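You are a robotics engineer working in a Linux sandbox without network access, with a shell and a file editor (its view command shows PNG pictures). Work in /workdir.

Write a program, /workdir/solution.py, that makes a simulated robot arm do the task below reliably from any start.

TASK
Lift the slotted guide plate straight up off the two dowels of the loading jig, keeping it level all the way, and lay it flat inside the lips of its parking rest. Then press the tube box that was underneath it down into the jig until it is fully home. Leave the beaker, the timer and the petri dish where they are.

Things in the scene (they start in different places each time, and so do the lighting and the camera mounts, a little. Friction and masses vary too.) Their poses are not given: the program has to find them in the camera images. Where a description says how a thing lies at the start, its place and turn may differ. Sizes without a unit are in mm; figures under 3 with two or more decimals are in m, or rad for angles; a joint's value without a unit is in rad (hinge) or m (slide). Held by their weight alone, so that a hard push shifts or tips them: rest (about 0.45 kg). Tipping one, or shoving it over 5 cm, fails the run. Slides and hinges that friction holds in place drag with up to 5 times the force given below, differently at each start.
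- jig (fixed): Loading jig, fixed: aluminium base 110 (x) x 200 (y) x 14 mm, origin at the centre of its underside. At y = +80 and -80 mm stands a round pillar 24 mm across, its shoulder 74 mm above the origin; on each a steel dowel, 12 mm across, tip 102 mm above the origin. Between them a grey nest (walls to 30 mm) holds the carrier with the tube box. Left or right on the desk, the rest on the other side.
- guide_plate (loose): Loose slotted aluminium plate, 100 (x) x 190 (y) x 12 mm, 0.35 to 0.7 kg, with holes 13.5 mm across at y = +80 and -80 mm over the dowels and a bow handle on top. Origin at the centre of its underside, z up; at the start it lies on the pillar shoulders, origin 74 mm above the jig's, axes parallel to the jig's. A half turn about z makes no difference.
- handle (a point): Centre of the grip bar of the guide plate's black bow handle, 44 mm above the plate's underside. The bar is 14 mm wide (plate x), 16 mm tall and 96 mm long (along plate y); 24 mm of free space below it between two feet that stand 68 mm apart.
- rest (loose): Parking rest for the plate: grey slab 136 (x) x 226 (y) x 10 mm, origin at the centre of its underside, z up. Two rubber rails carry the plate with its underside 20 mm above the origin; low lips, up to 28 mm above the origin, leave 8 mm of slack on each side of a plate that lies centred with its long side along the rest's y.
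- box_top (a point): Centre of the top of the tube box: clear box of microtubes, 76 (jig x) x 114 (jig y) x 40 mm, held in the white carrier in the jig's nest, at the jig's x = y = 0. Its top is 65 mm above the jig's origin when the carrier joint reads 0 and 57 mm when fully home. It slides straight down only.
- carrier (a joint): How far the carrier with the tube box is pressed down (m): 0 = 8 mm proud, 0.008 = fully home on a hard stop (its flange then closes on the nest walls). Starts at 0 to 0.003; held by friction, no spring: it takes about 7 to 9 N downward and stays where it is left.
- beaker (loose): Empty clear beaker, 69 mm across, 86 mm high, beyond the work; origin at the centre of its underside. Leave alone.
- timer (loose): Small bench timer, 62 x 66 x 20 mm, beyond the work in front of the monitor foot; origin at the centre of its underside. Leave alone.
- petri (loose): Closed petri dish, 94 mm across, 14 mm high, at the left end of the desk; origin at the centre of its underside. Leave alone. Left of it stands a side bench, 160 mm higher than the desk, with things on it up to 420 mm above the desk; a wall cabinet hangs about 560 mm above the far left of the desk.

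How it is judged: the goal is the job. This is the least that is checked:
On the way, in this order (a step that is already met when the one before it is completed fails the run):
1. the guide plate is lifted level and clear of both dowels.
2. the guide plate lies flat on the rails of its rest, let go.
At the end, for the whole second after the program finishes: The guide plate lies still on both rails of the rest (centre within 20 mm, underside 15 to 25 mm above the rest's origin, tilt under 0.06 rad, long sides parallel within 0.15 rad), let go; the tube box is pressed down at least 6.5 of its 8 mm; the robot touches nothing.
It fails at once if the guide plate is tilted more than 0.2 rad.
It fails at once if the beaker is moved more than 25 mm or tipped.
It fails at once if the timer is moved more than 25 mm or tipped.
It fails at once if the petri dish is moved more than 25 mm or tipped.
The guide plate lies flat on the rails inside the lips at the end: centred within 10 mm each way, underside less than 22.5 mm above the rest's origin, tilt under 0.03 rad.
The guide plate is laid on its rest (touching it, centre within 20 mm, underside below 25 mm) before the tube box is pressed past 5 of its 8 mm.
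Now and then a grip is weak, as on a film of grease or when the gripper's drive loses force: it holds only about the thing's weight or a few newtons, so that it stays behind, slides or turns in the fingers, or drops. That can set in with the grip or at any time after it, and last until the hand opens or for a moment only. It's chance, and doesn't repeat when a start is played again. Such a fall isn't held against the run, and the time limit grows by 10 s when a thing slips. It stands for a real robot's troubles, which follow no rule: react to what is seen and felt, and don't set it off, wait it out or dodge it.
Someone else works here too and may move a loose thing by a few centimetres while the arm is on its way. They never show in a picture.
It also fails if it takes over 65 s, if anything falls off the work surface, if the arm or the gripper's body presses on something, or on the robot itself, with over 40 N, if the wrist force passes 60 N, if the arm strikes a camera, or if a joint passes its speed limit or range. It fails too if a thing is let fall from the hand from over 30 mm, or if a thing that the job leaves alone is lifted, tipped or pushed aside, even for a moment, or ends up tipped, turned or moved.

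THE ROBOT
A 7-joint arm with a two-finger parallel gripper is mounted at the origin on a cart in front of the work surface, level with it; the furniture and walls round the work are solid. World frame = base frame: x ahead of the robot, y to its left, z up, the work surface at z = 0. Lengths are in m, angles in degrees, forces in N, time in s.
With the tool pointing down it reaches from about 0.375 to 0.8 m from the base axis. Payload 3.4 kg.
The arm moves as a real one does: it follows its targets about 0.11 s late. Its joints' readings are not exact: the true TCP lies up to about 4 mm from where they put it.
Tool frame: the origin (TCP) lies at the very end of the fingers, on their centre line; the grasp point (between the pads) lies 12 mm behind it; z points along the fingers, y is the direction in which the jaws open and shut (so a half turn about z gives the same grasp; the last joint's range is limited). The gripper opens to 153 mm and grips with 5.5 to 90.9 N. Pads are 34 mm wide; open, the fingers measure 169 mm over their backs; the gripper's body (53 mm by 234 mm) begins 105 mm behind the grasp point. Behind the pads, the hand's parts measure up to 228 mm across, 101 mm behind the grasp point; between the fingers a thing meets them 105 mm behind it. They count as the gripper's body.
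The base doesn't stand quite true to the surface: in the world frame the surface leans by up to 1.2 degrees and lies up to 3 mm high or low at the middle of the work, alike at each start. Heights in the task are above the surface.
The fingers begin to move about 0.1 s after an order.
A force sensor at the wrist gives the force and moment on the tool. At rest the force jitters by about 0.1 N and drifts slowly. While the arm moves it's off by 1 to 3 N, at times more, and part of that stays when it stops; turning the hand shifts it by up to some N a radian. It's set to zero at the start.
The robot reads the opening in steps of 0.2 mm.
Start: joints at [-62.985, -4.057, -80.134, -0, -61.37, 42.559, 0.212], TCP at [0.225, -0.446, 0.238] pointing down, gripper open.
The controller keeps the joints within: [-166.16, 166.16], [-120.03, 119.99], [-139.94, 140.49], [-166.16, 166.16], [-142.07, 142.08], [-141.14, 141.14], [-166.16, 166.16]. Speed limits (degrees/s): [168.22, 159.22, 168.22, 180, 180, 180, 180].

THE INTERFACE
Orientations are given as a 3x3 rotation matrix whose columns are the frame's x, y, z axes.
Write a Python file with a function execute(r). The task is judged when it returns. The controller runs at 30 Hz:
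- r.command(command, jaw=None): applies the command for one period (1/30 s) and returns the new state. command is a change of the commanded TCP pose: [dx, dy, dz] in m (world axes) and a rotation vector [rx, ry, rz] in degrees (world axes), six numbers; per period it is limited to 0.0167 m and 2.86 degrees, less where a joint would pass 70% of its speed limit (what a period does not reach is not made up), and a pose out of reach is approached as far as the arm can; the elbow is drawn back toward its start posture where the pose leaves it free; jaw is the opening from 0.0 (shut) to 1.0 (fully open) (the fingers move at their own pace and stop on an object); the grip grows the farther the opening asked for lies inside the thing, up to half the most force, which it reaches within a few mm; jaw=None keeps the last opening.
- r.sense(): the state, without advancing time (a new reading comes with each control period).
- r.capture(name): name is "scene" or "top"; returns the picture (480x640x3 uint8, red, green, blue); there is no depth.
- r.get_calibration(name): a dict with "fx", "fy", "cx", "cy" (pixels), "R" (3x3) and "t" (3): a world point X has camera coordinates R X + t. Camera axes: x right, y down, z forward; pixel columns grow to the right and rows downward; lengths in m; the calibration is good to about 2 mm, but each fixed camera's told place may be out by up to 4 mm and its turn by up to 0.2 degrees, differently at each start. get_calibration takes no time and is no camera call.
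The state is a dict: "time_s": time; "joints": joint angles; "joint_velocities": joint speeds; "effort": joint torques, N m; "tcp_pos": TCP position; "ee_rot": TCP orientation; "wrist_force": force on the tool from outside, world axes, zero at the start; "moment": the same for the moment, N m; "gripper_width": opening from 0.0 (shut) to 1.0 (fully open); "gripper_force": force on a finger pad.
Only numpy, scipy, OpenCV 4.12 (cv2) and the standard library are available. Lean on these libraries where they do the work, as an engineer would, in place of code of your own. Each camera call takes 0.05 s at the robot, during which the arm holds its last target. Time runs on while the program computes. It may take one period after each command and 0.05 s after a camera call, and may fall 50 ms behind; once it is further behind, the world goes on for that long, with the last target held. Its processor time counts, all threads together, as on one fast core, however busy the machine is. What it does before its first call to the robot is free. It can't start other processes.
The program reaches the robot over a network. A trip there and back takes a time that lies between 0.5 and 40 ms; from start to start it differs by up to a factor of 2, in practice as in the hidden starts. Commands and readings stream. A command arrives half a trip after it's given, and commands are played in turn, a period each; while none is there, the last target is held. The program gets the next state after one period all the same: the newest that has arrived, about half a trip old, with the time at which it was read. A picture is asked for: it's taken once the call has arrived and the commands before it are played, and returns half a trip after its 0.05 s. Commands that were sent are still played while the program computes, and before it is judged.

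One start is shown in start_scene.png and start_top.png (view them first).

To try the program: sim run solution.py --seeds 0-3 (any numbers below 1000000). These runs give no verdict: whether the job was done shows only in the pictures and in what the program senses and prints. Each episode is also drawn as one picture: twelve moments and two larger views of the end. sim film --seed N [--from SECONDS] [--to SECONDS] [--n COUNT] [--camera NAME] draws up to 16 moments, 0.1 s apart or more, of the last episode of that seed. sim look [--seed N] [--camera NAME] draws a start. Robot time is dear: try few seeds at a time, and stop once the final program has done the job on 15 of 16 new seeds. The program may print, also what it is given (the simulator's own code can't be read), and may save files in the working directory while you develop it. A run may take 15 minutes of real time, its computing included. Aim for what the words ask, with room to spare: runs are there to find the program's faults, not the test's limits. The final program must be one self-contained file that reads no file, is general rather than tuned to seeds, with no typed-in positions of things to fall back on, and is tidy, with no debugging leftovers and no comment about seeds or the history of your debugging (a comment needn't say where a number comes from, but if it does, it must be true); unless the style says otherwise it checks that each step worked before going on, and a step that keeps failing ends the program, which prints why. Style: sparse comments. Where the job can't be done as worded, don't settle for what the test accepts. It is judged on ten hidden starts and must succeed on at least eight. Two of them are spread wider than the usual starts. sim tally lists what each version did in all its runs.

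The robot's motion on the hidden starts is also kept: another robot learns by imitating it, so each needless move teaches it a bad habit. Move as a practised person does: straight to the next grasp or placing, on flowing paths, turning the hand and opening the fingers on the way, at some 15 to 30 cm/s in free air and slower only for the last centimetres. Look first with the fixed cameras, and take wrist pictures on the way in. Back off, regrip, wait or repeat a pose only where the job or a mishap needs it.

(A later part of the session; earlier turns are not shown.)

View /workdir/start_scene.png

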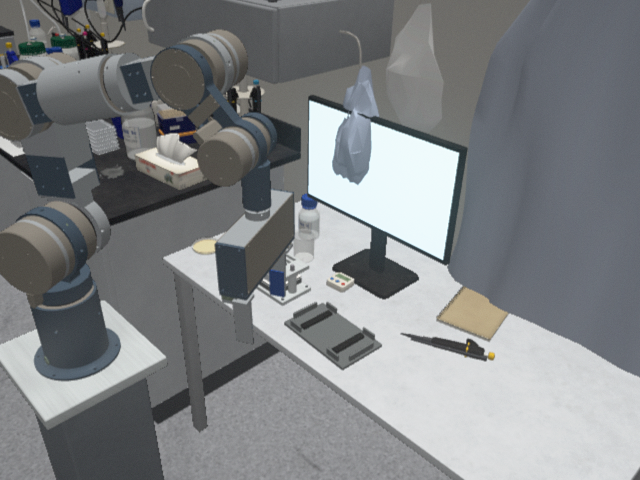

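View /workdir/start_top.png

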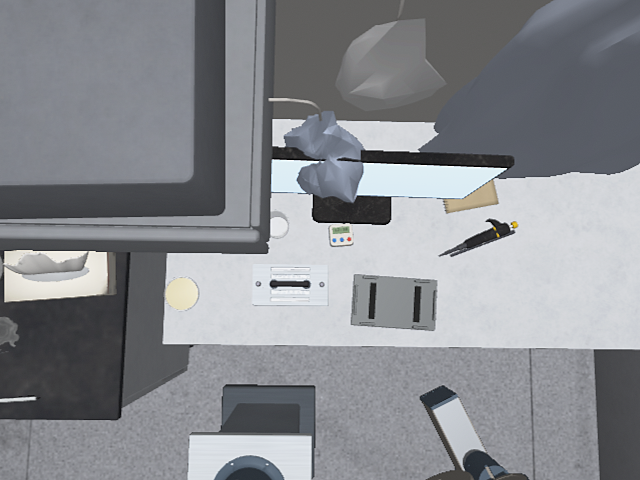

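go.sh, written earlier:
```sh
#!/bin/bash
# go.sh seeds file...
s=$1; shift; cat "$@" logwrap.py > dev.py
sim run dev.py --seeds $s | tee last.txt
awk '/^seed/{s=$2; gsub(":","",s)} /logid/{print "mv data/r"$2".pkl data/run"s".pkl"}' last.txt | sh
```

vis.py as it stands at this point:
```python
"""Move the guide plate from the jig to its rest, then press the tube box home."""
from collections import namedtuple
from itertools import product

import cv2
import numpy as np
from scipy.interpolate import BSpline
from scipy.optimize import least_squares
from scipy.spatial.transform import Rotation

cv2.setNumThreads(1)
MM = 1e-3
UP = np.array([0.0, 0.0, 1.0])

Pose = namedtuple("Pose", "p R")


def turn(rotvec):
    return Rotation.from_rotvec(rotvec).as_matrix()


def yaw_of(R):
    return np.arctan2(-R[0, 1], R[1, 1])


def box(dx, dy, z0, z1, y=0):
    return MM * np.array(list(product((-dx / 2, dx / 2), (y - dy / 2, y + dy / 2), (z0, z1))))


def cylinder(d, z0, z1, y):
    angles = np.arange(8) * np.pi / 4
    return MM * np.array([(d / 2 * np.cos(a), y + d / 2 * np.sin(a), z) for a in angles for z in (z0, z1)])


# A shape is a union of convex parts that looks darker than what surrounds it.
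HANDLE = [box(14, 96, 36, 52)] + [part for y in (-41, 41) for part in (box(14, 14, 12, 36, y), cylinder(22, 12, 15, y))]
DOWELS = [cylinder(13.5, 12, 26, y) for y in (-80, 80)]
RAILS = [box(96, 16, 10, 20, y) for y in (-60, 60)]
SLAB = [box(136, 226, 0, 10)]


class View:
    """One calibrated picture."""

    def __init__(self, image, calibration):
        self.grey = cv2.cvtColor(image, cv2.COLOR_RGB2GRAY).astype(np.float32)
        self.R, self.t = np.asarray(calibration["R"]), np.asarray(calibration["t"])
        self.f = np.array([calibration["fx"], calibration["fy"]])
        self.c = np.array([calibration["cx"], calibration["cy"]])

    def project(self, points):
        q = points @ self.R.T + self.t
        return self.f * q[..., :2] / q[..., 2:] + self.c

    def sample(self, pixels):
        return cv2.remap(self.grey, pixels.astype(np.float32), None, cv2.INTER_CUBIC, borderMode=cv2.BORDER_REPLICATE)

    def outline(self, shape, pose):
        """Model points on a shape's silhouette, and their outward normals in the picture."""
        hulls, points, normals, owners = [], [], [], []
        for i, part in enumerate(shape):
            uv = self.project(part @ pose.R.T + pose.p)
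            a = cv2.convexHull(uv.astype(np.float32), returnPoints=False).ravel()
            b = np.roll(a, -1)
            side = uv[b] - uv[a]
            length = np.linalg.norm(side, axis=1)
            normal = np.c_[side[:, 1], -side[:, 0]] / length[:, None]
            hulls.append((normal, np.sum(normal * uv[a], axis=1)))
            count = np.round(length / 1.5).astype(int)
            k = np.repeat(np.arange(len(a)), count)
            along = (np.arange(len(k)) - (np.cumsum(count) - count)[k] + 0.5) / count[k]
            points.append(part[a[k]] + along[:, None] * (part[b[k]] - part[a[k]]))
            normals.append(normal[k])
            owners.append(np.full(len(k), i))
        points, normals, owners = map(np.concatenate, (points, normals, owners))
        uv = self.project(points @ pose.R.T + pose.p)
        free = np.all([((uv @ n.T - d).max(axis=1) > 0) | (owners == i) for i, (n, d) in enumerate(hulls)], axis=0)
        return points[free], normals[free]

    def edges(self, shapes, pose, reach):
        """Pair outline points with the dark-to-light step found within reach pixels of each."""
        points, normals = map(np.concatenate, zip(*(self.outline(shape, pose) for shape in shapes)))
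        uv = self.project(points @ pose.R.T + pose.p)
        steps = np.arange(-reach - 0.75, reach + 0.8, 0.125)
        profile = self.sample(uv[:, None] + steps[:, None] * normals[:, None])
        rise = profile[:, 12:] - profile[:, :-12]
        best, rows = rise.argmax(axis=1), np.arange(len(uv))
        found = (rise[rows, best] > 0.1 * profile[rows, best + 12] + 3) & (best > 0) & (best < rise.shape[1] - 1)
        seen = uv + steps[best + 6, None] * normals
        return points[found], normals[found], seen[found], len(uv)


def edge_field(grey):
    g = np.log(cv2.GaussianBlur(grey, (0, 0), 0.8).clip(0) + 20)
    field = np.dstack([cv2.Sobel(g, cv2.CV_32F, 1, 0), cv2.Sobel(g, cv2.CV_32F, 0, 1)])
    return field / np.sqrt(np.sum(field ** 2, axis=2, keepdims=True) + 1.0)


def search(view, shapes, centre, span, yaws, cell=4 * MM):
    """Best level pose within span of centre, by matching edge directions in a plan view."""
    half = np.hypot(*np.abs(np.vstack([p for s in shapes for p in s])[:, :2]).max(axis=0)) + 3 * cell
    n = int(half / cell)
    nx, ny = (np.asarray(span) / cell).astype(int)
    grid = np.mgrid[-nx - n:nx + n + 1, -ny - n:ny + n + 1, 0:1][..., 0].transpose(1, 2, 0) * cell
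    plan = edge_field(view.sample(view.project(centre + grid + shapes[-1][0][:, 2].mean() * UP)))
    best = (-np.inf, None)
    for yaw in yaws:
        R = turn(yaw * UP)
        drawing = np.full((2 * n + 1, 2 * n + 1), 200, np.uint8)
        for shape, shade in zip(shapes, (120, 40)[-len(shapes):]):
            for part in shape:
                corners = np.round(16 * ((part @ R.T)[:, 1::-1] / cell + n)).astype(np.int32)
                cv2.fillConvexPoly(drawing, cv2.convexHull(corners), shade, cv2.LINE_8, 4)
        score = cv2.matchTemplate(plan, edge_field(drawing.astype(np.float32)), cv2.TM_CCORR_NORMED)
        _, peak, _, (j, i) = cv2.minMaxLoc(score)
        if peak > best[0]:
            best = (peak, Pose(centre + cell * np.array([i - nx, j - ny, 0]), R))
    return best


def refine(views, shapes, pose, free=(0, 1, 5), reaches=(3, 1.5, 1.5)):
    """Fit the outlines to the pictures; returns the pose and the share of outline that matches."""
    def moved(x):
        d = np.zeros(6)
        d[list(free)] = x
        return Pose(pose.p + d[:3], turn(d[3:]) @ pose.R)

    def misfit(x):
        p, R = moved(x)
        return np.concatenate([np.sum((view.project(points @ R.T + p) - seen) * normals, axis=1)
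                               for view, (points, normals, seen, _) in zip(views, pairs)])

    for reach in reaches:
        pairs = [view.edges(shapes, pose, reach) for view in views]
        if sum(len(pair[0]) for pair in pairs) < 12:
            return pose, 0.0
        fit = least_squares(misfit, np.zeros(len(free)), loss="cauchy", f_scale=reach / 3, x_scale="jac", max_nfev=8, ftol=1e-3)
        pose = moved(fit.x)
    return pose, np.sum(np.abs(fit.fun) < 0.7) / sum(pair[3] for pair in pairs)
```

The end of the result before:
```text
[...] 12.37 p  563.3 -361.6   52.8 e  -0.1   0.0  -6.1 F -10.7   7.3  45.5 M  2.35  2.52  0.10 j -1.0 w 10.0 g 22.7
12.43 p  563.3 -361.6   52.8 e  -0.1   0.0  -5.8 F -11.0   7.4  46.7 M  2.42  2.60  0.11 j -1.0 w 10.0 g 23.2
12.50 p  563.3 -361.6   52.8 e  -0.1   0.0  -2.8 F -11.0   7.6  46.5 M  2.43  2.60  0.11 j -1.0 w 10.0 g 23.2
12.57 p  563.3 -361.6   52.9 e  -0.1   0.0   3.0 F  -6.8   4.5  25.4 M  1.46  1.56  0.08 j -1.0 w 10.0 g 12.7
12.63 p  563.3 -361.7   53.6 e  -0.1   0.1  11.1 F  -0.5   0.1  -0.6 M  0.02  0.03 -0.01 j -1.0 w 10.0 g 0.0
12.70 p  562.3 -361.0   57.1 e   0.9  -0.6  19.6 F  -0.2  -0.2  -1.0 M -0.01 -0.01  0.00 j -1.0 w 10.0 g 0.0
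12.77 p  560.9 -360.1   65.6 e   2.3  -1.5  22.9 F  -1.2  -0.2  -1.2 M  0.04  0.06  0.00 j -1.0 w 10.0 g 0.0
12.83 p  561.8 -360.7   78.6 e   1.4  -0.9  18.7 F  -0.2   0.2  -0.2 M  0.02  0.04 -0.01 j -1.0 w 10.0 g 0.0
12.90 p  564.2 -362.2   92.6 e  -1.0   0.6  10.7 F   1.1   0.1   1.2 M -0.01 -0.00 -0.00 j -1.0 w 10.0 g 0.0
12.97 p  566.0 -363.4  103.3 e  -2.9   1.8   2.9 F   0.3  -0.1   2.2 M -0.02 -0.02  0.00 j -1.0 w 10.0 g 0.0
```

```bash
cd /workdir; cat > solution.py <<'E'
"""Move the guide plate from the jig to its rest, then press the tube box home."""
from collections import namedtuple
from itertools import product

import cv2
import numpy as np
from scipy.ndimage import convolve1d
from scipy.optimize import least_squares
from scipy.spatial.transform import Rotation

cv2.setNumThreads(1)

MM = 1e-3
DT = 1 / 30
AHEAD, LEFT, UP = np.eye(3)
HAND_DOWN = np.column_stack([LEFT, AHEAD, -UP])
Pose = namedtuple("Pose", "p R")

# The cell: the desk's plane in the base frame, the area searched, and a place that blocks neither camera.
DESK_MIDDLE = np.array([0.53, -0.25, 0.0])
DESK_TILT = Rotation.from_rotvec([1.1, 0.0, 0.0], degrees=True).as_matrix()
DESK_SPAN = (0.17, 0.42)
LOOKOUT = Pose(np.array([0.33, -0.2, 0.26]), HAND_DOWN)

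STROKE, PAD_WIDTH, OPENING = 153 * MM, 34 * MM, 44 * MM
BAR_WIDTH, BAR_HEIGHT, GRIP_DEPTH = 14 * MM, 44 * MM, 22 * MM
SHOULDER, DOWEL_TIP, BOX_TOP, RAIL_TOP = 74 * MM, 102 * MM, 65 * MM, 20 * MM
CARRY_HEIGHT = DOWEL_TIP + 30 * MM  # clears the dowels even if the bar has slid down to the fingertips
FAST, MEDIUM, LIFT, SLOW, CREEP = 0.27, 0.13, 0.075, 0.028, 0.012
PRESS_LIMIT = 52.0
ATTEMPTS = 4


class Mishap(Exception):
    """A step did not work."""


def turn(rotvec):
    return Rotation.from_rotvec(rotvec).as_matrix()


def yaw_of(R):
    return np.arctan2(-R[0, 1], R[1, 1])


def on_desk(p, yaw, height=0.0):
    normal = DESK_TILT @ UP
    return Pose(p + (height - (p - DESK_MIDDLE) @ normal) * normal, DESK_TILT @ turn(yaw * UP))


def height_of(p):
    return (p - DESK_MIDDLE) @ DESK_TILT @ UP


def raised(pose, height):
    return Pose(pose.p + height * DESK_TILT @ UP, pose.R)


def misalignment(a, b):
    """Largest gap, along b's x or y, between the corners of a plate at a and one at b."""
    corners = box(100, 190, 0, 0)
    return np.abs((corners @ a.R.T + a.p - b.p) @ b.R - corners)[:, :2].max()


# ---------------------------------------------------------------- vision

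def box(dx, dy, z0, z1, x=0, y=0):
    return MM * np.array(list(product((x - dx / 2, x + dx / 2), (y - dy / 2, y + dy / 2), (z0, z1))))


def cylinder(d, z0, z1, y):
    angles = np.arange(8) * np.pi / 4
    return MM * np.array([(d / 2 * np.cos(a), y + d / 2 * np.sin(a), z) for a in angles for z in (z0, z1)])


# A shape is a union of convex parts that looks darker than what surrounds it.
HANDLE = ([box(14, 96, 36, 52)] + [box(14, 14, 12, 36, y=y) for y in (-41, 41)]
          + [cylinder(22, 12, 15, y) for y in (-41, 41)])
DOWELS = [cylinder(13.5, 12, 26, y) for y in (-80, 80)]
NEAR_SIDES = [box(0.1, 190, 0, 12, x=-50), box(100, 0.1, 0, 12, y=-95)]
RAILS = [box(96, 16, 10, 20, y=y) for y in (-60, 60)]
SLAB = ([box(136, 226, 0, 10)] + [box(80, 6, 10, 28, y=y) for y in (-106, 106)]
        + [box(6, 40, 10, 28, x, y) for x in (-61, 61) for y in (-70, 70)])


class View:
    """One calibrated picture; shift corrects the camera's told place."""

    def __init__(self, image, calibration, shift):
        self.grey = cv2.cvtColor(image, cv2.COLOR_RGB2GRAY).astype(np.float32)
        self.R = np.asarray(calibration["R"])
        self.t = np.asarray(calibration["t"]) + self.R @ shift
        self.f = np.array([calibration["fx"], calibration["fy"]])
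        self.c = np.array([calibration["cx"], calibration["cy"]])

    def project(self, points):
        q = points @ self.R.T + self.t
        return self.f * q[..., :2] / q[..., 2:] + self.c

    def ray(self, point):
        """Line of sight through a point, per unit of height."""
        direction = point + self.R.T @ self.t
        return direction / direction[2]

    def sample(self, pixels):
        return cv2.remap(self.grey, pixels.astype(np.float32), None, cv2.INTER_CUBIC, borderMode=cv2.BORDER_REPLICATE)

    def outline(self, shape, pose):
        """Model points on a shape's silhouette, and their outward normals in the picture."""
        hulls, points, normals, owners = [], [], [], []
        for i, part in enumerate(shape):
            uv = self.project(part @ pose.R.T + pose.p)
            a = cv2.convexHull(uv.astype(np.float32), returnPoints=False).ravel()
            b = np.roll(a, -1)
            side = uv[b] - uv[a]
            length = np.linalg.norm(side, axis=1)
            normal = np.c_[side[:, 1], -side[:, 0]] / length[:, None]
            hulls.append((normal, np.sum(normal * uv[a], axis=1)))
            count = np.round(length / 1.5).astype(int)
            k = np.repeat(np.arange(len(a)), count)
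            along = (np.arange(len(k)) - (np.cumsum(count) - count)[k] + 0.5) / count[k]
            points.append(part[a[k]] + along[:, None] * (part[b[k]] - part[a[k]]))
            normals.append(normal[k])
            owners.append(np.full(len(k), i))
        points, normals, owners = map(np.concatenate, (points, normals, owners))
        uv = self.project(points @ pose.R.T + pose.p)
        free = np.all([((uv @ n.T - d).max(axis=1) > 0) | (owners == i) for i, (n, d) in enumerate(hulls)], axis=0)
        return points[free], normals[free]

    def edges(self, shapes, pose, reach):
        """Pair outline points with the dark-to-light step found within reach pixels of each."""
        points, normals = map(np.concatenate, zip(*(self.outline(shape, pose) for shape in shapes)))
        uv = self.project(points @ pose.R.T + pose.p)
        steps = np.arange(-reach - 0.75, reach + 0.8, 0.125)
        profile = self.sample(uv[:, None] + steps[:, None] * normals[:, None])
        rise = profile[:, 12:] - profile[:, :-12]
        best, rows = rise.argmax(axis=1), np.arange(len(uv))
        found = (rise[rows, best] > 0.08 * profile[rows, best + 12] + 2) & (best > 0) & (best < rise.shape[1] - 1)
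        seen = uv + steps[best + 6, None] * normals
        return points[found], normals[found], seen[found], len(uv)


def edge_field(grey):
    g = np.log(cv2.GaussianBlur(grey, (0, 0), 0.8).clip(0) + 20)
    field = np.dstack([cv2.Sobel(g, cv2.CV_32F, 1, 0), cv2.Sobel(g, cv2.CV_32F, 0, 1)])
    return field / np.sqrt(np.sum(field ** 2, axis=2, keepdims=True) + 1.0)


def search(view, shapes, guess, span, turns, cell=5 * MM):
    """Best pose within span and turns (degrees) of guess, by matching edge directions in a plan view."""
    level = shapes[-1][0][:, 2].mean()
    ray = view.ray(guess.p + level * UP)
    n = int(np.linalg.norm(np.vstack(shapes[0]), axis=1).max() / cell) + 4
    nx, ny = (np.asarray(span) / cell).astype(int)
    grid = cell * np.mgrid[-nx - n:nx + n + 1, -ny - n:ny + n + 1].transpose(1, 2, 0) @ DESK_TILT.T[:2]
    plan = edge_field(view.sample(view.project(guess.p + grid + level * UP)))
    matches = []
    for yaw in np.radians(np.arange(-turns, turns + 1, 6)):
        R = guess.R @ turn(yaw * UP)
        drawing = np.full((2 * n + 1, 2 * n + 1), 200, np.float32)
        for shape, shade in zip(shapes, (120, 40)[-len(shapes):]):
            for part in shape:
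                flat = part @ R.T - np.outer(part[:, 2] - level, ray)
                corners = np.round(16 * (flat[:, 1::-1] / cell + n)).astype(np.int32)
                cv2.fillConvexPoly(drawing, cv2.convexHull(corners), shade, cv2.LINE_8, 4)
        _, peak, _, (j, i) = cv2.minMaxLoc(cv2.matchTemplate(plan, edge_field(drawing), cv2.TM_CCORR_NORMED))
        matches.append((peak, Pose(guess.p + grid[i + n, j + n], R)))
    return max(matches, key=lambda match: match[0])[1]


def refine(sights, pose, free=(0, 1, 5)):
    """Fit outlines to pictures, given as (view, shapes). Returns the pose and the share of outline that matches."""
    def moved(x):
        d = np.zeros(6)
        d[list(free)] = x
        return Pose(pose.p + pose.R @ d[:3], pose.R @ turn(d[3:]))

    def misfit(x):
        p, R = moved(x)
        return np.concatenate([np.sum((view.project(points @ R.T + p) - seen) * normals, axis=1)
                               for (view, _), (points, normals, seen, _) in zip(sights, pairs)])

    for reach in (3, 1.5, 1.5):
        pairs = [view.edges(shapes, pose, reach) for view, shapes in sights]
        if sum(len(pair[0]) for pair in pairs) < 12:
            return pose, 0.0
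        fit = least_squares(misfit, np.zeros(len(free)), loss="cauchy", f_scale=reach / 3,
                            x_scale=np.repeat([0.01, 0.1], 3)[list(free)], max_nfev=10, ftol=1e-3)
        pose = moved(fit.x)
    return pose, np.sum(np.abs(fit.fun) < 0.7) / sum(pair[3] for pair in pairs)


def track_rest(view, guess):
    return refine([(view, [SLAB, RAILS])], search(view, [SLAB, RAILS], guess, (0.07, 0.07), 18))


def find_loose_plate(top, scene, guess):
    """Full pose of a plate lying anyhow: the top view gives the handle's line of sight, the scene view the rest."""
    flat = search(top, [HANDLE], guess, (0.12, 0.2), 48)
    bar = flat.p + BAR_HEIGHT * UP
    bow = MM * np.array([(0, y, 44) for y in range(-40, 41, 8)] + [(0, y, z) for y in (-41, 41) for z in (18, 26, 34)])
    heights = np.arange(35, 160, 4) * MM - height_of(bar)
    tilts = np.radians(list(product(range(-40, 41, 5), range(-30, 31, 10), [0])))
    poses = [Pose(bar + h * top.ray(bar) - BAR_HEIGHT * R[:, 2], R) for R in flat.R @ turn(tilts) for h in heights]
    pixels = scene.project(np.array([bow @ R.T + p for p, R in poses]))
    around = np.median([scene.sample(pixels + 6 * np.array(d)) for d in product((-1, 1), repeat=2)], axis=0)
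    darkness = np.mean((scene.sample(pixels) + 10) / (around + 10), axis=1)
    sights = [(top, [HANDLE]), (scene, [HANDLE, NEAR_SIDES])]
    return max((refine(sights, poses[i], range(6)) for i in np.argsort(darkness)[:8]), key=lambda fit: fit[1])


# ---------------------------------------------------------------- motion

def lean_for(*places):
    """Lean of the hand about its jaw axis that keeps the wrist clear of the wall cabinet between places."""
    x, y, _ = np.linspace(places[0], places[-1], 12).T
    return np.radians(np.clip(np.where(x > 0.5, 23 + 150 * (x - 0.54) + 130 * y, 0).max(), 0, 38))


def hand_at(frame, height, depth, lean):
    """Hand pose whose axis meets the frame's z at height, with the lowest corner of the pads depth below that."""
    R = frame.R @ turn(lean * AHEAD) @ HAND_DOWN
    reach = (depth - PAD_WIDTH / 2 * abs(np.sin(lean))) / np.cos(lean)
    return Pose(frame.p + height * frame.R[:, 2] + reach * R[:, 2], R)


class Arm:
    """Takes poses as the top camera sees them; offset and twist hold what touch has added to that."""

    def __init__(self, robot):
        self.robot = robot
        self.state = robot.sense()
        self.pose = self.sent = Pose(np.array(self.state["tcp_pos"]), np.array(self.state["ee_rot"]))
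        self.offset, self.twist = np.zeros(3), 0.0
        self.wrenches, self.zero = [np.zeros(6)], np.zeros(6)

    @property
    def tcp(self):
        return self.state["tcp_pos"] - self.offset

    @property
    def width(self):
        return self.state["gripper_width"] * STROKE

    @property
    def force(self):
        return (self.wrenches[-1] - self.zero)[:3]

    @property
    def moment(self):
        return (self.wrenches[-1] - self.zero)[3:]

    def tare(self):
        self.zero = np.mean(self.wrenches[-4:], axis=0)

    def step(self, pose=None, jaw=None):
        self.pose = pose or self.pose
        goal = Pose(self.pose.p + self.offset, turn(self.twist * UP) @ self.pose.R)
        rotation = Rotation.from_matrix(goal.R @ self.sent.R.T).as_rotvec(degrees=True)
        self.state = self.robot.command(np.r_[goal.p - self.sent.p, rotation], None if jaw is None else jaw / STROKE)
        self.sent = goal
        self.wrenches.append(np.r_[self.state["wrist_force"], self.state["moment"]])

    def glide(self, legs, jaw=None, blend=0.6):
        """Follow (pose, speed) legs, blended into one smooth motion; yields after each period."""
        start = self.pose
        poses = [start] + [pose for pose, _ in legs]
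        nodes = np.array([np.r_[p, Rotation.from_matrix(R @ start.R.T).as_rotvec()] for p, R in poses])
        distance, angle = np.linalg.norm(np.diff(nodes, axis=0).reshape(-1, 2, 3), axis=2).T
        times = np.r_[0, np.cumsum(np.maximum(distance / [speed for _, speed in legs], angle / 0.7) + 1e-6)]
        half = round(blend / DT / 2)
        ticks = DT * np.arange(2 - half, np.ceil(times[-1] / DT) + half)
        path = np.column_stack([np.interp(ticks, times, column) for column in nodes.T])
        window = np.hanning(2 * half + 1)
        for node in convolve1d(path, window / window.sum(), axis=0, mode="nearest"):
            self.step(Pose(node[:3], turn(node[3:]) @ start.R), jaw)
            yield

    def move(self, legs, jaw=None, blend=0.6):
        for _ in self.glide(legs, jaw, blend):
            pass

    def give_way(self):
        """Yield a little to sideways force and to twist."""
        self.offset = self.offset + DT * 0.8 * MM * np.clip(self.force, -10, 10) * [1, 1, 0]
        self.twist += DT * 0.04 * np.clip(self.moment[2], -1, 1)

    def relax(self, jaw=None):
        """Stop pushing: bring the target back to where the hand is."""
        self.step(Pose(self.pose.p + np.clip(self.tcp - self.pose.p, -9 * MM, 9 * MM), self.pose.R), jaw)

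    def guard(self, limit, trouble):
        if np.linalg.norm(self.force) > limit:
            self.relax()
            self.relax()
            raise Mishap(trouble)


# ---------------------------------------------------------------- the job

class Job:
    def __init__(self, robot):
        self.robot, self.arm = robot, Arm(robot)
        self.shifts = {"top": np.zeros(3), "scene": np.zeros(3)}
        self.registration = 0.0
        self.jig = self.plate = self.rest = None
        self.lean = 0.0

    def look(self, name):
        return View(self.robot.capture(name), self.robot.get_calibration(name), self.shifts[name])

    def grip_on(self, plate):
        return hand_at(plate, BAR_HEIGHT, GRIP_DEPTH, self.lean)

    def survey(self):
        top = self.look("top")
        plate = search(top, [HANDLE], on_desk(DESK_MIDDLE, 0, SHOULDER), DESK_SPAN, 36)
        rest = search(top, [SLAB, RAILS], on_desk(DESK_MIDDLE, 0), DESK_SPAN, 36)
        self.plate, plate_match = refine([(top, [HANDLE, DOWELS])], plate)
        self.rest, rest_match = refine([(top, [SLAB, RAILS])], rest)
        if min(plate_match, rest_match) < 0.4:
            raise Mishap("the plate and its rest were not both found")
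        self.jig = raised(self.plate, -SHOULDER)
        if self.rest.p[1] < self.jig.p[1]:  # on the left, the waiting hand hides it from the scene camera
            self.register(top)

    def register(self, top):
        """Make the scene camera agree with the top camera on where the rest is."""
        rest, top_match = track_rest(top, self.rest)
        if top_match > 0.4:
            self.rest = rest
            seen, match = track_rest(self.look("scene"), rest)
            if match > max(self.registration, 0.3):
                self.registration = match
                self.shifts["scene"] += seen.p - rest.p

    def reach_handle(self):
        arm = self.arm
        pitch = np.arcsin(self.plate.R[:, 1] @ DESK_TILT @ UP)
        self.lean = lean_for(self.plate.p, self.rest.p)
        if lean_for(self.plate.p):
            self.lean = np.clip(lean_for(self.plate.p) - pitch, self.lean, np.radians(40))
        grip = self.grip_on(self.plate)
        rise = max(55 * MM, DOWEL_TIP + 10 * MM - height_of(self.plate.p))
        legs = [(raised(grip, 8 * MM), MEDIUM), (grip, LIFT)]
        if np.linalg.norm((grip.p - arm.pose.p)[:2]) > 8 * MM:
            legs.insert(0, (Pose(grip.p + rise * self.plate.R[:, 2], grip.R), FAST))
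        arm.tare()
        for _ in arm.glide(legs, OPENING):
            arm.guard(12, "the hand met something on its way to the handle")

    def close_on_handle(self):
        """Close until one finger touches the bar, then bring the hand over it so that the plate is not pushed."""
        arm = self.arm
        for jaw in np.arange(OPENING - 6 * MM, 0, -1.3 * MM):
            arm.tare()
            arm.step(jaw=jaw)
            if arm.state["gripper_force"] > 0.3:
                break
        axis, gap, offset = arm.pose.R[:, 1], arm.width - BAR_WIDTH, arm.offset
        side = np.sign(arm.moment @ np.cross(arm.pose.R[:, 2], axis))
        if gap > 1 * MM:
            for done in np.linspace(min(gap, 5 * MM), gap, 2 + int(gap / (2 * MM))):
                arm.offset = offset + side * axis * done / 2
                arm.step(jaw=BAR_WIDTH + 1 * MM + gap - done)
        for _ in range(12):
            arm.step(jaw=0.0)
            if arm.state["gripper_force"] > 25:
                break
        if abs(arm.width - BAR_WIDTH) > 4 * MM:
            raise Mishap("the fingers did not close on the handle")

    def check_held(self):
        if self.arm.width < BAR_WIDTH - 4 * MM:
            raise Mishap("the plate slipped out of the fingers")

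    def lowering(self):
        laid = self.grip_on(raised(self.rest, RAIL_TOP))
        return [(raised(laid, 34 * MM), MEDIUM), (raised(laid, 5 * MM), SLOW), (raised(laid, -12 * MM), CREEP)]

    def carry_to_rest(self):
        arm = self.arm
        start = height_of(arm.pose.p)
        clear = raised(arm.pose, max(CARRY_HEIGHT - height_of(self.plate.p), 35 * MM))
        legs = [(raised(arm.pose, 35 * MM), LIFT)]
        if misalignment(self.plate, self.rest) > 40 * MM:
            legs = [(clear, LIFT), (self.grip_on(raised(self.rest, CARRY_HEIGHT)), FAST)]
        lowering = self.lowering()
        motion = arm.glide(legs + lowering)
        for _ in motion:
            self.check_held()
            arm.guard(35, "the plate jammed as it was lifted")
            arm.give_way()
            if height_of(arm.pose.p) > start + 30 * MM:
                break
        for _ in motion:
            self.check_held()
            arm.guard(25, "the plate met something on its way")
            if height_of(arm.pose.p) < height_of(lowering[0][0].p) - 1 * MM:
                break

        rest, match = track_rest(self.look("scene"), self.rest)
        if match > 0.25 and misalignment(rest, self.rest) > 4 * MM:
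            self.rest = rest
            motion = arm.glide(self.lowering(), blend=0.4)
        arm.tare()
        for _ in motion:
            self.check_held()
            if arm.force[2] > 9:
                self.plate = raised(self.rest, RAIL_TOP)
                return
        raise Mishap("the plate did not meet its rest")

    def let_go(self):
        self.arm.relax(OPENING)
        for _ in range(12):
            if self.arm.width > BAR_WIDTH + 3 * MM:
                return
            self.arm.step()
        raise Mishap("the fingers did not open")

    def reach_box(self):
        arm = self.arm
        touch = hand_at(self.jig, BOX_TOP, 0, lean_for(self.jig.p, self.rest.p))
        above = raised(touch, DOWEL_TIP + 22 * MM - BOX_TOP)
        clear = raised(arm.pose, height_of(above.p) - height_of(arm.pose.p) - 15 * MM)
        start = arm.pose.p
        for _ in arm.glide([(clear, MEDIUM), (above, FAST), (raised(touch, 7 * MM), MEDIUM)]):
            if np.linalg.norm(arm.pose.p - start) < 20 * MM:
                arm.tare()
            arm.guard(20, "the hand met something on its way to the tube box")

    def check_seated(self):
        for name in ("top", "scene"):
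            view = self.look(name)
            plate, plate_match = refine([(view, [HANDLE])], self.plate)
            rest, rest_match = refine([(view, [SLAB])], self.rest)
            if plate_match > 0.6 and rest_match > 0.4:
                if misalignment(plate, rest) < 8 * MM:
                    return
                break
        raise Mishap("the plate does not lie inside the lips of its rest")

    def find_plate_again(self):
        arm = self.arm
        lost = on_desk(arm.tcp, yaw_of(self.plate.R), RAIL_TOP)
        arm.move([(arm.pose, SLOW)], OPENING, blend=0.4)
        home = raised(self.jig, SHOULDER)
        if np.linalg.norm(lost.p - raised(self.jig, RAIL_TOP).p) < 40 * MM:
            plate, match = refine([(self.look("scene"), [HANDLE, NEAR_SIDES])], home)
            if match > 0.4 and misalignment(plate, home) < 8 * MM:
                self.plate = home
                return
        clear = raised(arm.pose, max(0.0, CARRY_HEIGHT + 25 * MM - height_of(arm.pose.p)))
        arm.move([(clear, MEDIUM), (LOOKOUT, FAST)])
        top = self.look("top")
        self.plate, match = find_loose_plate(top, self.look("scene"), lost)
        if match < 0.4:
            raise Mishap("the plate was not found again")
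        rest, match = track_rest(top, self.rest)
        if match > 0.35:
            self.rest = rest

    def move_plate(self, again):
        if again and self.jig:
            self.find_plate_again()
        else:
            self.survey()
        self.reach_handle()
        if self.registration < 0.5:
            self.register(self.look("top"))
        self.close_on_handle()
        self.carry_to_rest()
        self.let_go()
        self.reach_box()
        self.check_seated()

    def press_box(self):
        """Home is where the box, having slid, stands still under clearly more force than it slid with."""
        arm = self.arm
        hover = arm.pose
        heights, drags = [], []
        home = False
        arm.tare()
        for _ in range(round(10 / DT)):
            load = np.linalg.norm(arm.force)
            arm.step(raised(arm.pose, -DT * min(CREEP, 0.5 * MM * (PRESS_LIMIT - load))))
            arm.give_way()
            if heights or arm.force[2] > 3:
                heights.append(height_of(arm.tcp))
                drags.append(arm.force[2])
            if len(heights) > 6 and heights[-6] - heights[-1] < 0.1 * MM and heights[0] - heights[-1] > 4 * MM:
                drag = np.interp(-heights[-1] - 1.5 * MM, -np.minimum.accumulate(heights), drags)
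                home = drags[-1] > drag + 12 or load > PRESS_LIMIT - 2
                if home:
                    break
        arm.move([(raised(hover, 25 * MM), MEDIUM)])
        if not home:
            raise Mishap("the tube box was not felt to reach its stop")


def execute(r):
    job = Job(r)
    for attempt in range(ATTEMPTS):
        try:
            job.move_plate(again=attempt > 0)
            break
        except Mishap as mishap:
            print(f"Attempt {attempt + 1}: {mishap}.")
    else:
        print("Stopped: the plate could not be laid on its rest.")
        return
    try:
        job.press_box()
        print("Done: the plate lies on its rest and the tube box is home.")
    except Mishap as mishap:
        print(f"Stopped: {mishap}.")
E
cat > trace.py <<'E'

_f=lambda P:f"({P.p[0]*1e3:.1f},{P.p[1]*1e3:.1f},h{height_of(P.p)*1e3:.1f},r{np.round(Rotation.from_matrix(DESK_TILT.T@P.R).as_rotvec(degrees=True),1)})"
_refine=refine
def refine(s,p,free=(0,1,5)):
    o=_refine(s,p,free)
    if len(s)==1: print('   fit','top' if s[0][0].R[2,2]<-.9 else 'scn','rest' if s[0][1][0] is SLAB else 'plate',_f(o[0]),round(o[1],2))
    return o
_flp=find_loose_plate
def find_loose_plate(*a):
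    o=_flp(*a); print('   loose',_f(o[0]),round(o[1],2)); return o
def _wrap(n):
    g=getattr(Job,n)
    def w(self,*a):
        k=len(self.arm.wrenches)
        try: return g(self,*a)
        finally:
            A=self.arm; x=''
            if n=='carry_to_rest': x=f"DZ {self.rest.p[0]:.3f} {self.rest.p[1]:.3f} {(A.tcp-self.grip_on(raised(self.rest,RAIL_TOP)).p)[2]*1e3:.1f}"
            if n=='reach_handle': x=f"lean {np.degrees(self.lean):.0f}"
            print(f"{n} t={A.state['time_s']:.1f} Fmax={np.linalg.norm(np.array(A.wrenches[k-1:])[:,:3],axis=1).max():.0f} off={np.round(A.offset*1e3,1)} tw={np.degrees(A.twist):.2f}",x)
    setattr(Job,n,w)
for _n in 'reach_handle close_on_handle carry_to_rest reach_box press_box find_plate_again'.split(): _wrap(_n)
E
./go.sh 0,3,7,14 solution.py trace.py
```

```text
seed 0: ran (15.83 s, 0.09 s of it while the program computed)
  peaks (forces smoothed over 0.04 s; joint_speed as a share of its limit): {'wrist_N': 49.26, 'joint_speed': 0.24}
  printed:
       fit top plate (546.0,-27.2,h74.0,r[ -0.    0.  -12.4]) 0.99
       fit top rest (472.7,-368.9,h0.0,r[-0.  -0.   5.6]) 0.99
       fit top rest (472.7,-368.8,h0.0,r[-0.  -0.   5.6]) 1.0
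       fit scn rest (471.8,-367.9,h0.0,r[-0.  -0.   5.8]) 0.83
    reach_handle t=3.2 Fmax=2 off=[0. 0. 0.] tw=0.00 lean 20
    close_on_handle t=4.1 Fmax=4 off=[-3.   0.6  0. ] tw=0.00 
       fit scn rest (474.0,-368.2,h0.0,r[-0.  -0.   5.7]) 0.54
    carry_to_rest t=8.5 Fmax=7 off=[-2.9  0.7  0. ] tw=-0.01 DZ 0.473 -0.369 3.1
    reach_box t=11.4 Fmax=3 off=[-2.9  0.7  0. ] tw=-0.01 
       fit top plate (470.0,-368.0,h20.0,r[-0.  -0.   6.1]) 0.81
       fit top rest (472.8,-368.5,h0.0,r[-0.  -0.   5.6]) 0.7
    press_box t=14.5 Fmax=50 off=[-5.9 -1.4  0. ] tw=0.34 
    Done: the plate lies on its rest and the tube box is home.
    logid 122564
seed 3: ran (17.68 s, 0.07 s of it while the program computed)
  peaks (forces smoothed over 0.04 s; joint_speed as a share of its limit): {'wrist_N': 39.23, 'joint_speed': 0.23}; upsets: ['rest was moved 25 mm at 7.6 s']
  printed:
       fit top plate (529.9,-434.6,h74.0,r[-0.  -0.   2.1]) 0.96
       fit top rest (510.7,-125.6,h0.0,r[-0.   0.  -8.5]) 0.99
    reach_handle t=2.3 Fmax=3 off=[0. 0. 0.] tw=0.00 lean 2
       fit top rest (510.7,-125.6,h0.0,r[-0.  -0.  -8.5]) 0.99
       fit scn rest (509.6,-122.5,h0.0,r[-0.  -0.  -8.7]) 0.71
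    close_on_handle t=3.4 Fmax=3 off=[1. 0. 0.] tw=0.00 
    carry_to_rest t=4.2 Fmax=5 off=[ 1.2 -0.1  0. ] tw=-0.08 DZ 0.511 -0.126 76.1
    Attempt 1: the plate slipped out of the fingers.
       fit scn plate (529.3,-434.3,h74.0,r[-0.  -0.   2.5]) 0.72
    find_plate_again t=4.5 Fmax=1 off=[ 1.2 -0.1  0. ] tw=-0.08 
    reach_handle t=5.4 Fmax=1 off=[ 1.2 -0.1  0. ] tw=-0.08 lean 2
    close_on_handle t=6.3 Fmax=2 off=[ 1.2 -0.1  0. ] tw=-0.08 
       fit scn rest (498.5,-104.4,h0.0,r[-0.  -0.  -8.5]) 0.53
    carry_to_rest t=10.7 Fmax=11 off=[ 1.3 -0.2  0. ] tw=-0.12 DZ 0.498 -0.104 5.7
    reach_box t=13.5 Fmax=2 off=[ 1.3 -0.2  0. ] tw=-0.12 
       fit top plate (500.6,-106.6,h20.0,r[-0.  -0.  -8.2]) 1.0
       fit top rest (498.2,-103.9,h0.0,r[-0.  -0.  -8.5]) 1.0
    press_box t=16.4 Fmax=40 off=[0.  1.6 0. ] tw=0.01 
    Done: the plate lies on its rest and the tube box is home.
    logid 303914
seed 7: ran (9.22 s, 0.59 s of it while the program computed)
  peaks (forces smoothed over 0.04 s; joint_speed as a share of its limit): {'wrist_N': 33.07, 'joint_speed': 0.51}
  printed:
       fit top plate (639.8,-549.2,h74.0,r[-0.  -0.  20.2]) 0.43
       fit top rest (473.4,-492.4,h0.0,r[-0. -0.  5.]) 0.95
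    reach_handle t=2.3 Fmax=38 off=[0. 0. 0.] tw=0.00 lean 0
    Attempt 1: the hand met something on its way to the handle.
       fit scn plate (646.3,-550.0,h74.0,r[-0.  -0.   9.1]) 0.12
       loose (634.5,-508.1,h122.6,r[45.1 -1.1 23.5]) 0.15
    find_plate_again t=5.2 Fmax=25 off=[0. 0. 0.] tw=0.00 
    Attempt 2: the plate was not found again.
       loose (418.8,-248.2,h111.8,r[-39.8   6.6   0.7]) 0.32
    find_plate_again t=6.4 Fmax=0 off=[0. 0. 0.] tw=0.00 
    Attempt 3: the plate was not found again.
       loose (415.4,-248.1,h111.8,r[-41.3  10.6  -1.1]) 0.33
    find_plate_again t=7.6 Fmax=0 off=[0. 0. 0.] tw=0.00 
    Attempt 4: the plate was not found again.
    Stopped: the plate could not be laid on its rest.
    logid 226074
seed 14: ran (15.08 s, 0.07 s of it while the program computed)
  peaks (forces smoothed over 0.04 s; joint_speed as a share of its limit): {'wrist_N': 48.45, 'joint_speed': 0.23}
  printed:
       fit top plate (546.1,-314.3,h74.0,r[ 0. -0.  9.]) 0.99
       fit top rest (583.6,-44.0,h-0.0,r[-0.  -0.   5.7]) 0.95
    reach_handle t=2.5 Fmax=2 off=[0. 0. 0.] tw=0.00 lean 24
       fit top rest (583.6,-44.0,h-0.0,r[-0.  -0.   5.6]) 0.95
       fit scn rest (587.7,-40.3,h-0.0,r[-0.  -0.   5.7]) 0.78
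    close_on_handle t=3.5 Fmax=6 off=[1.7 0.3 0. ] tw=0.00 
       fit scn rest (584.1,-43.7,h-0.0,r[-0.  -0.   5.3]) 0.58
    carry_to_rest t=7.8 Fmax=10 off=[2.3 0.4 0. ] tw=-0.29 DZ 0.584 -0.044 -0.2
    reach_box t=10.5 Fmax=2 off=[2.3 0.4 0. ] tw=-0.29 
       fit top plate (583.5,-45.6,h20.0,r[-0.  -0.   5.9]) 1.0
       fit top rest (583.6,-44.1,h-0.0,r[-0.  -0.   5.7]) 0.92
    press_box t=13.8 Fmax=49 off=[1.3 0.1 0. ] tw=-0.16 
    Done: the plate lies on its rest and the tube box is home.
    logid 612085
seed 0 drawn, picture: /workdir/pics/film_26_0.png
seed 3 drawn, picture: /workdir/pics/film_26_3.png
seed 7 drawn, picture: /workdir/pics/film_26_7.png
seed 14 drawn, picture: /workdir/pics/film_26_14.png
4 run
```

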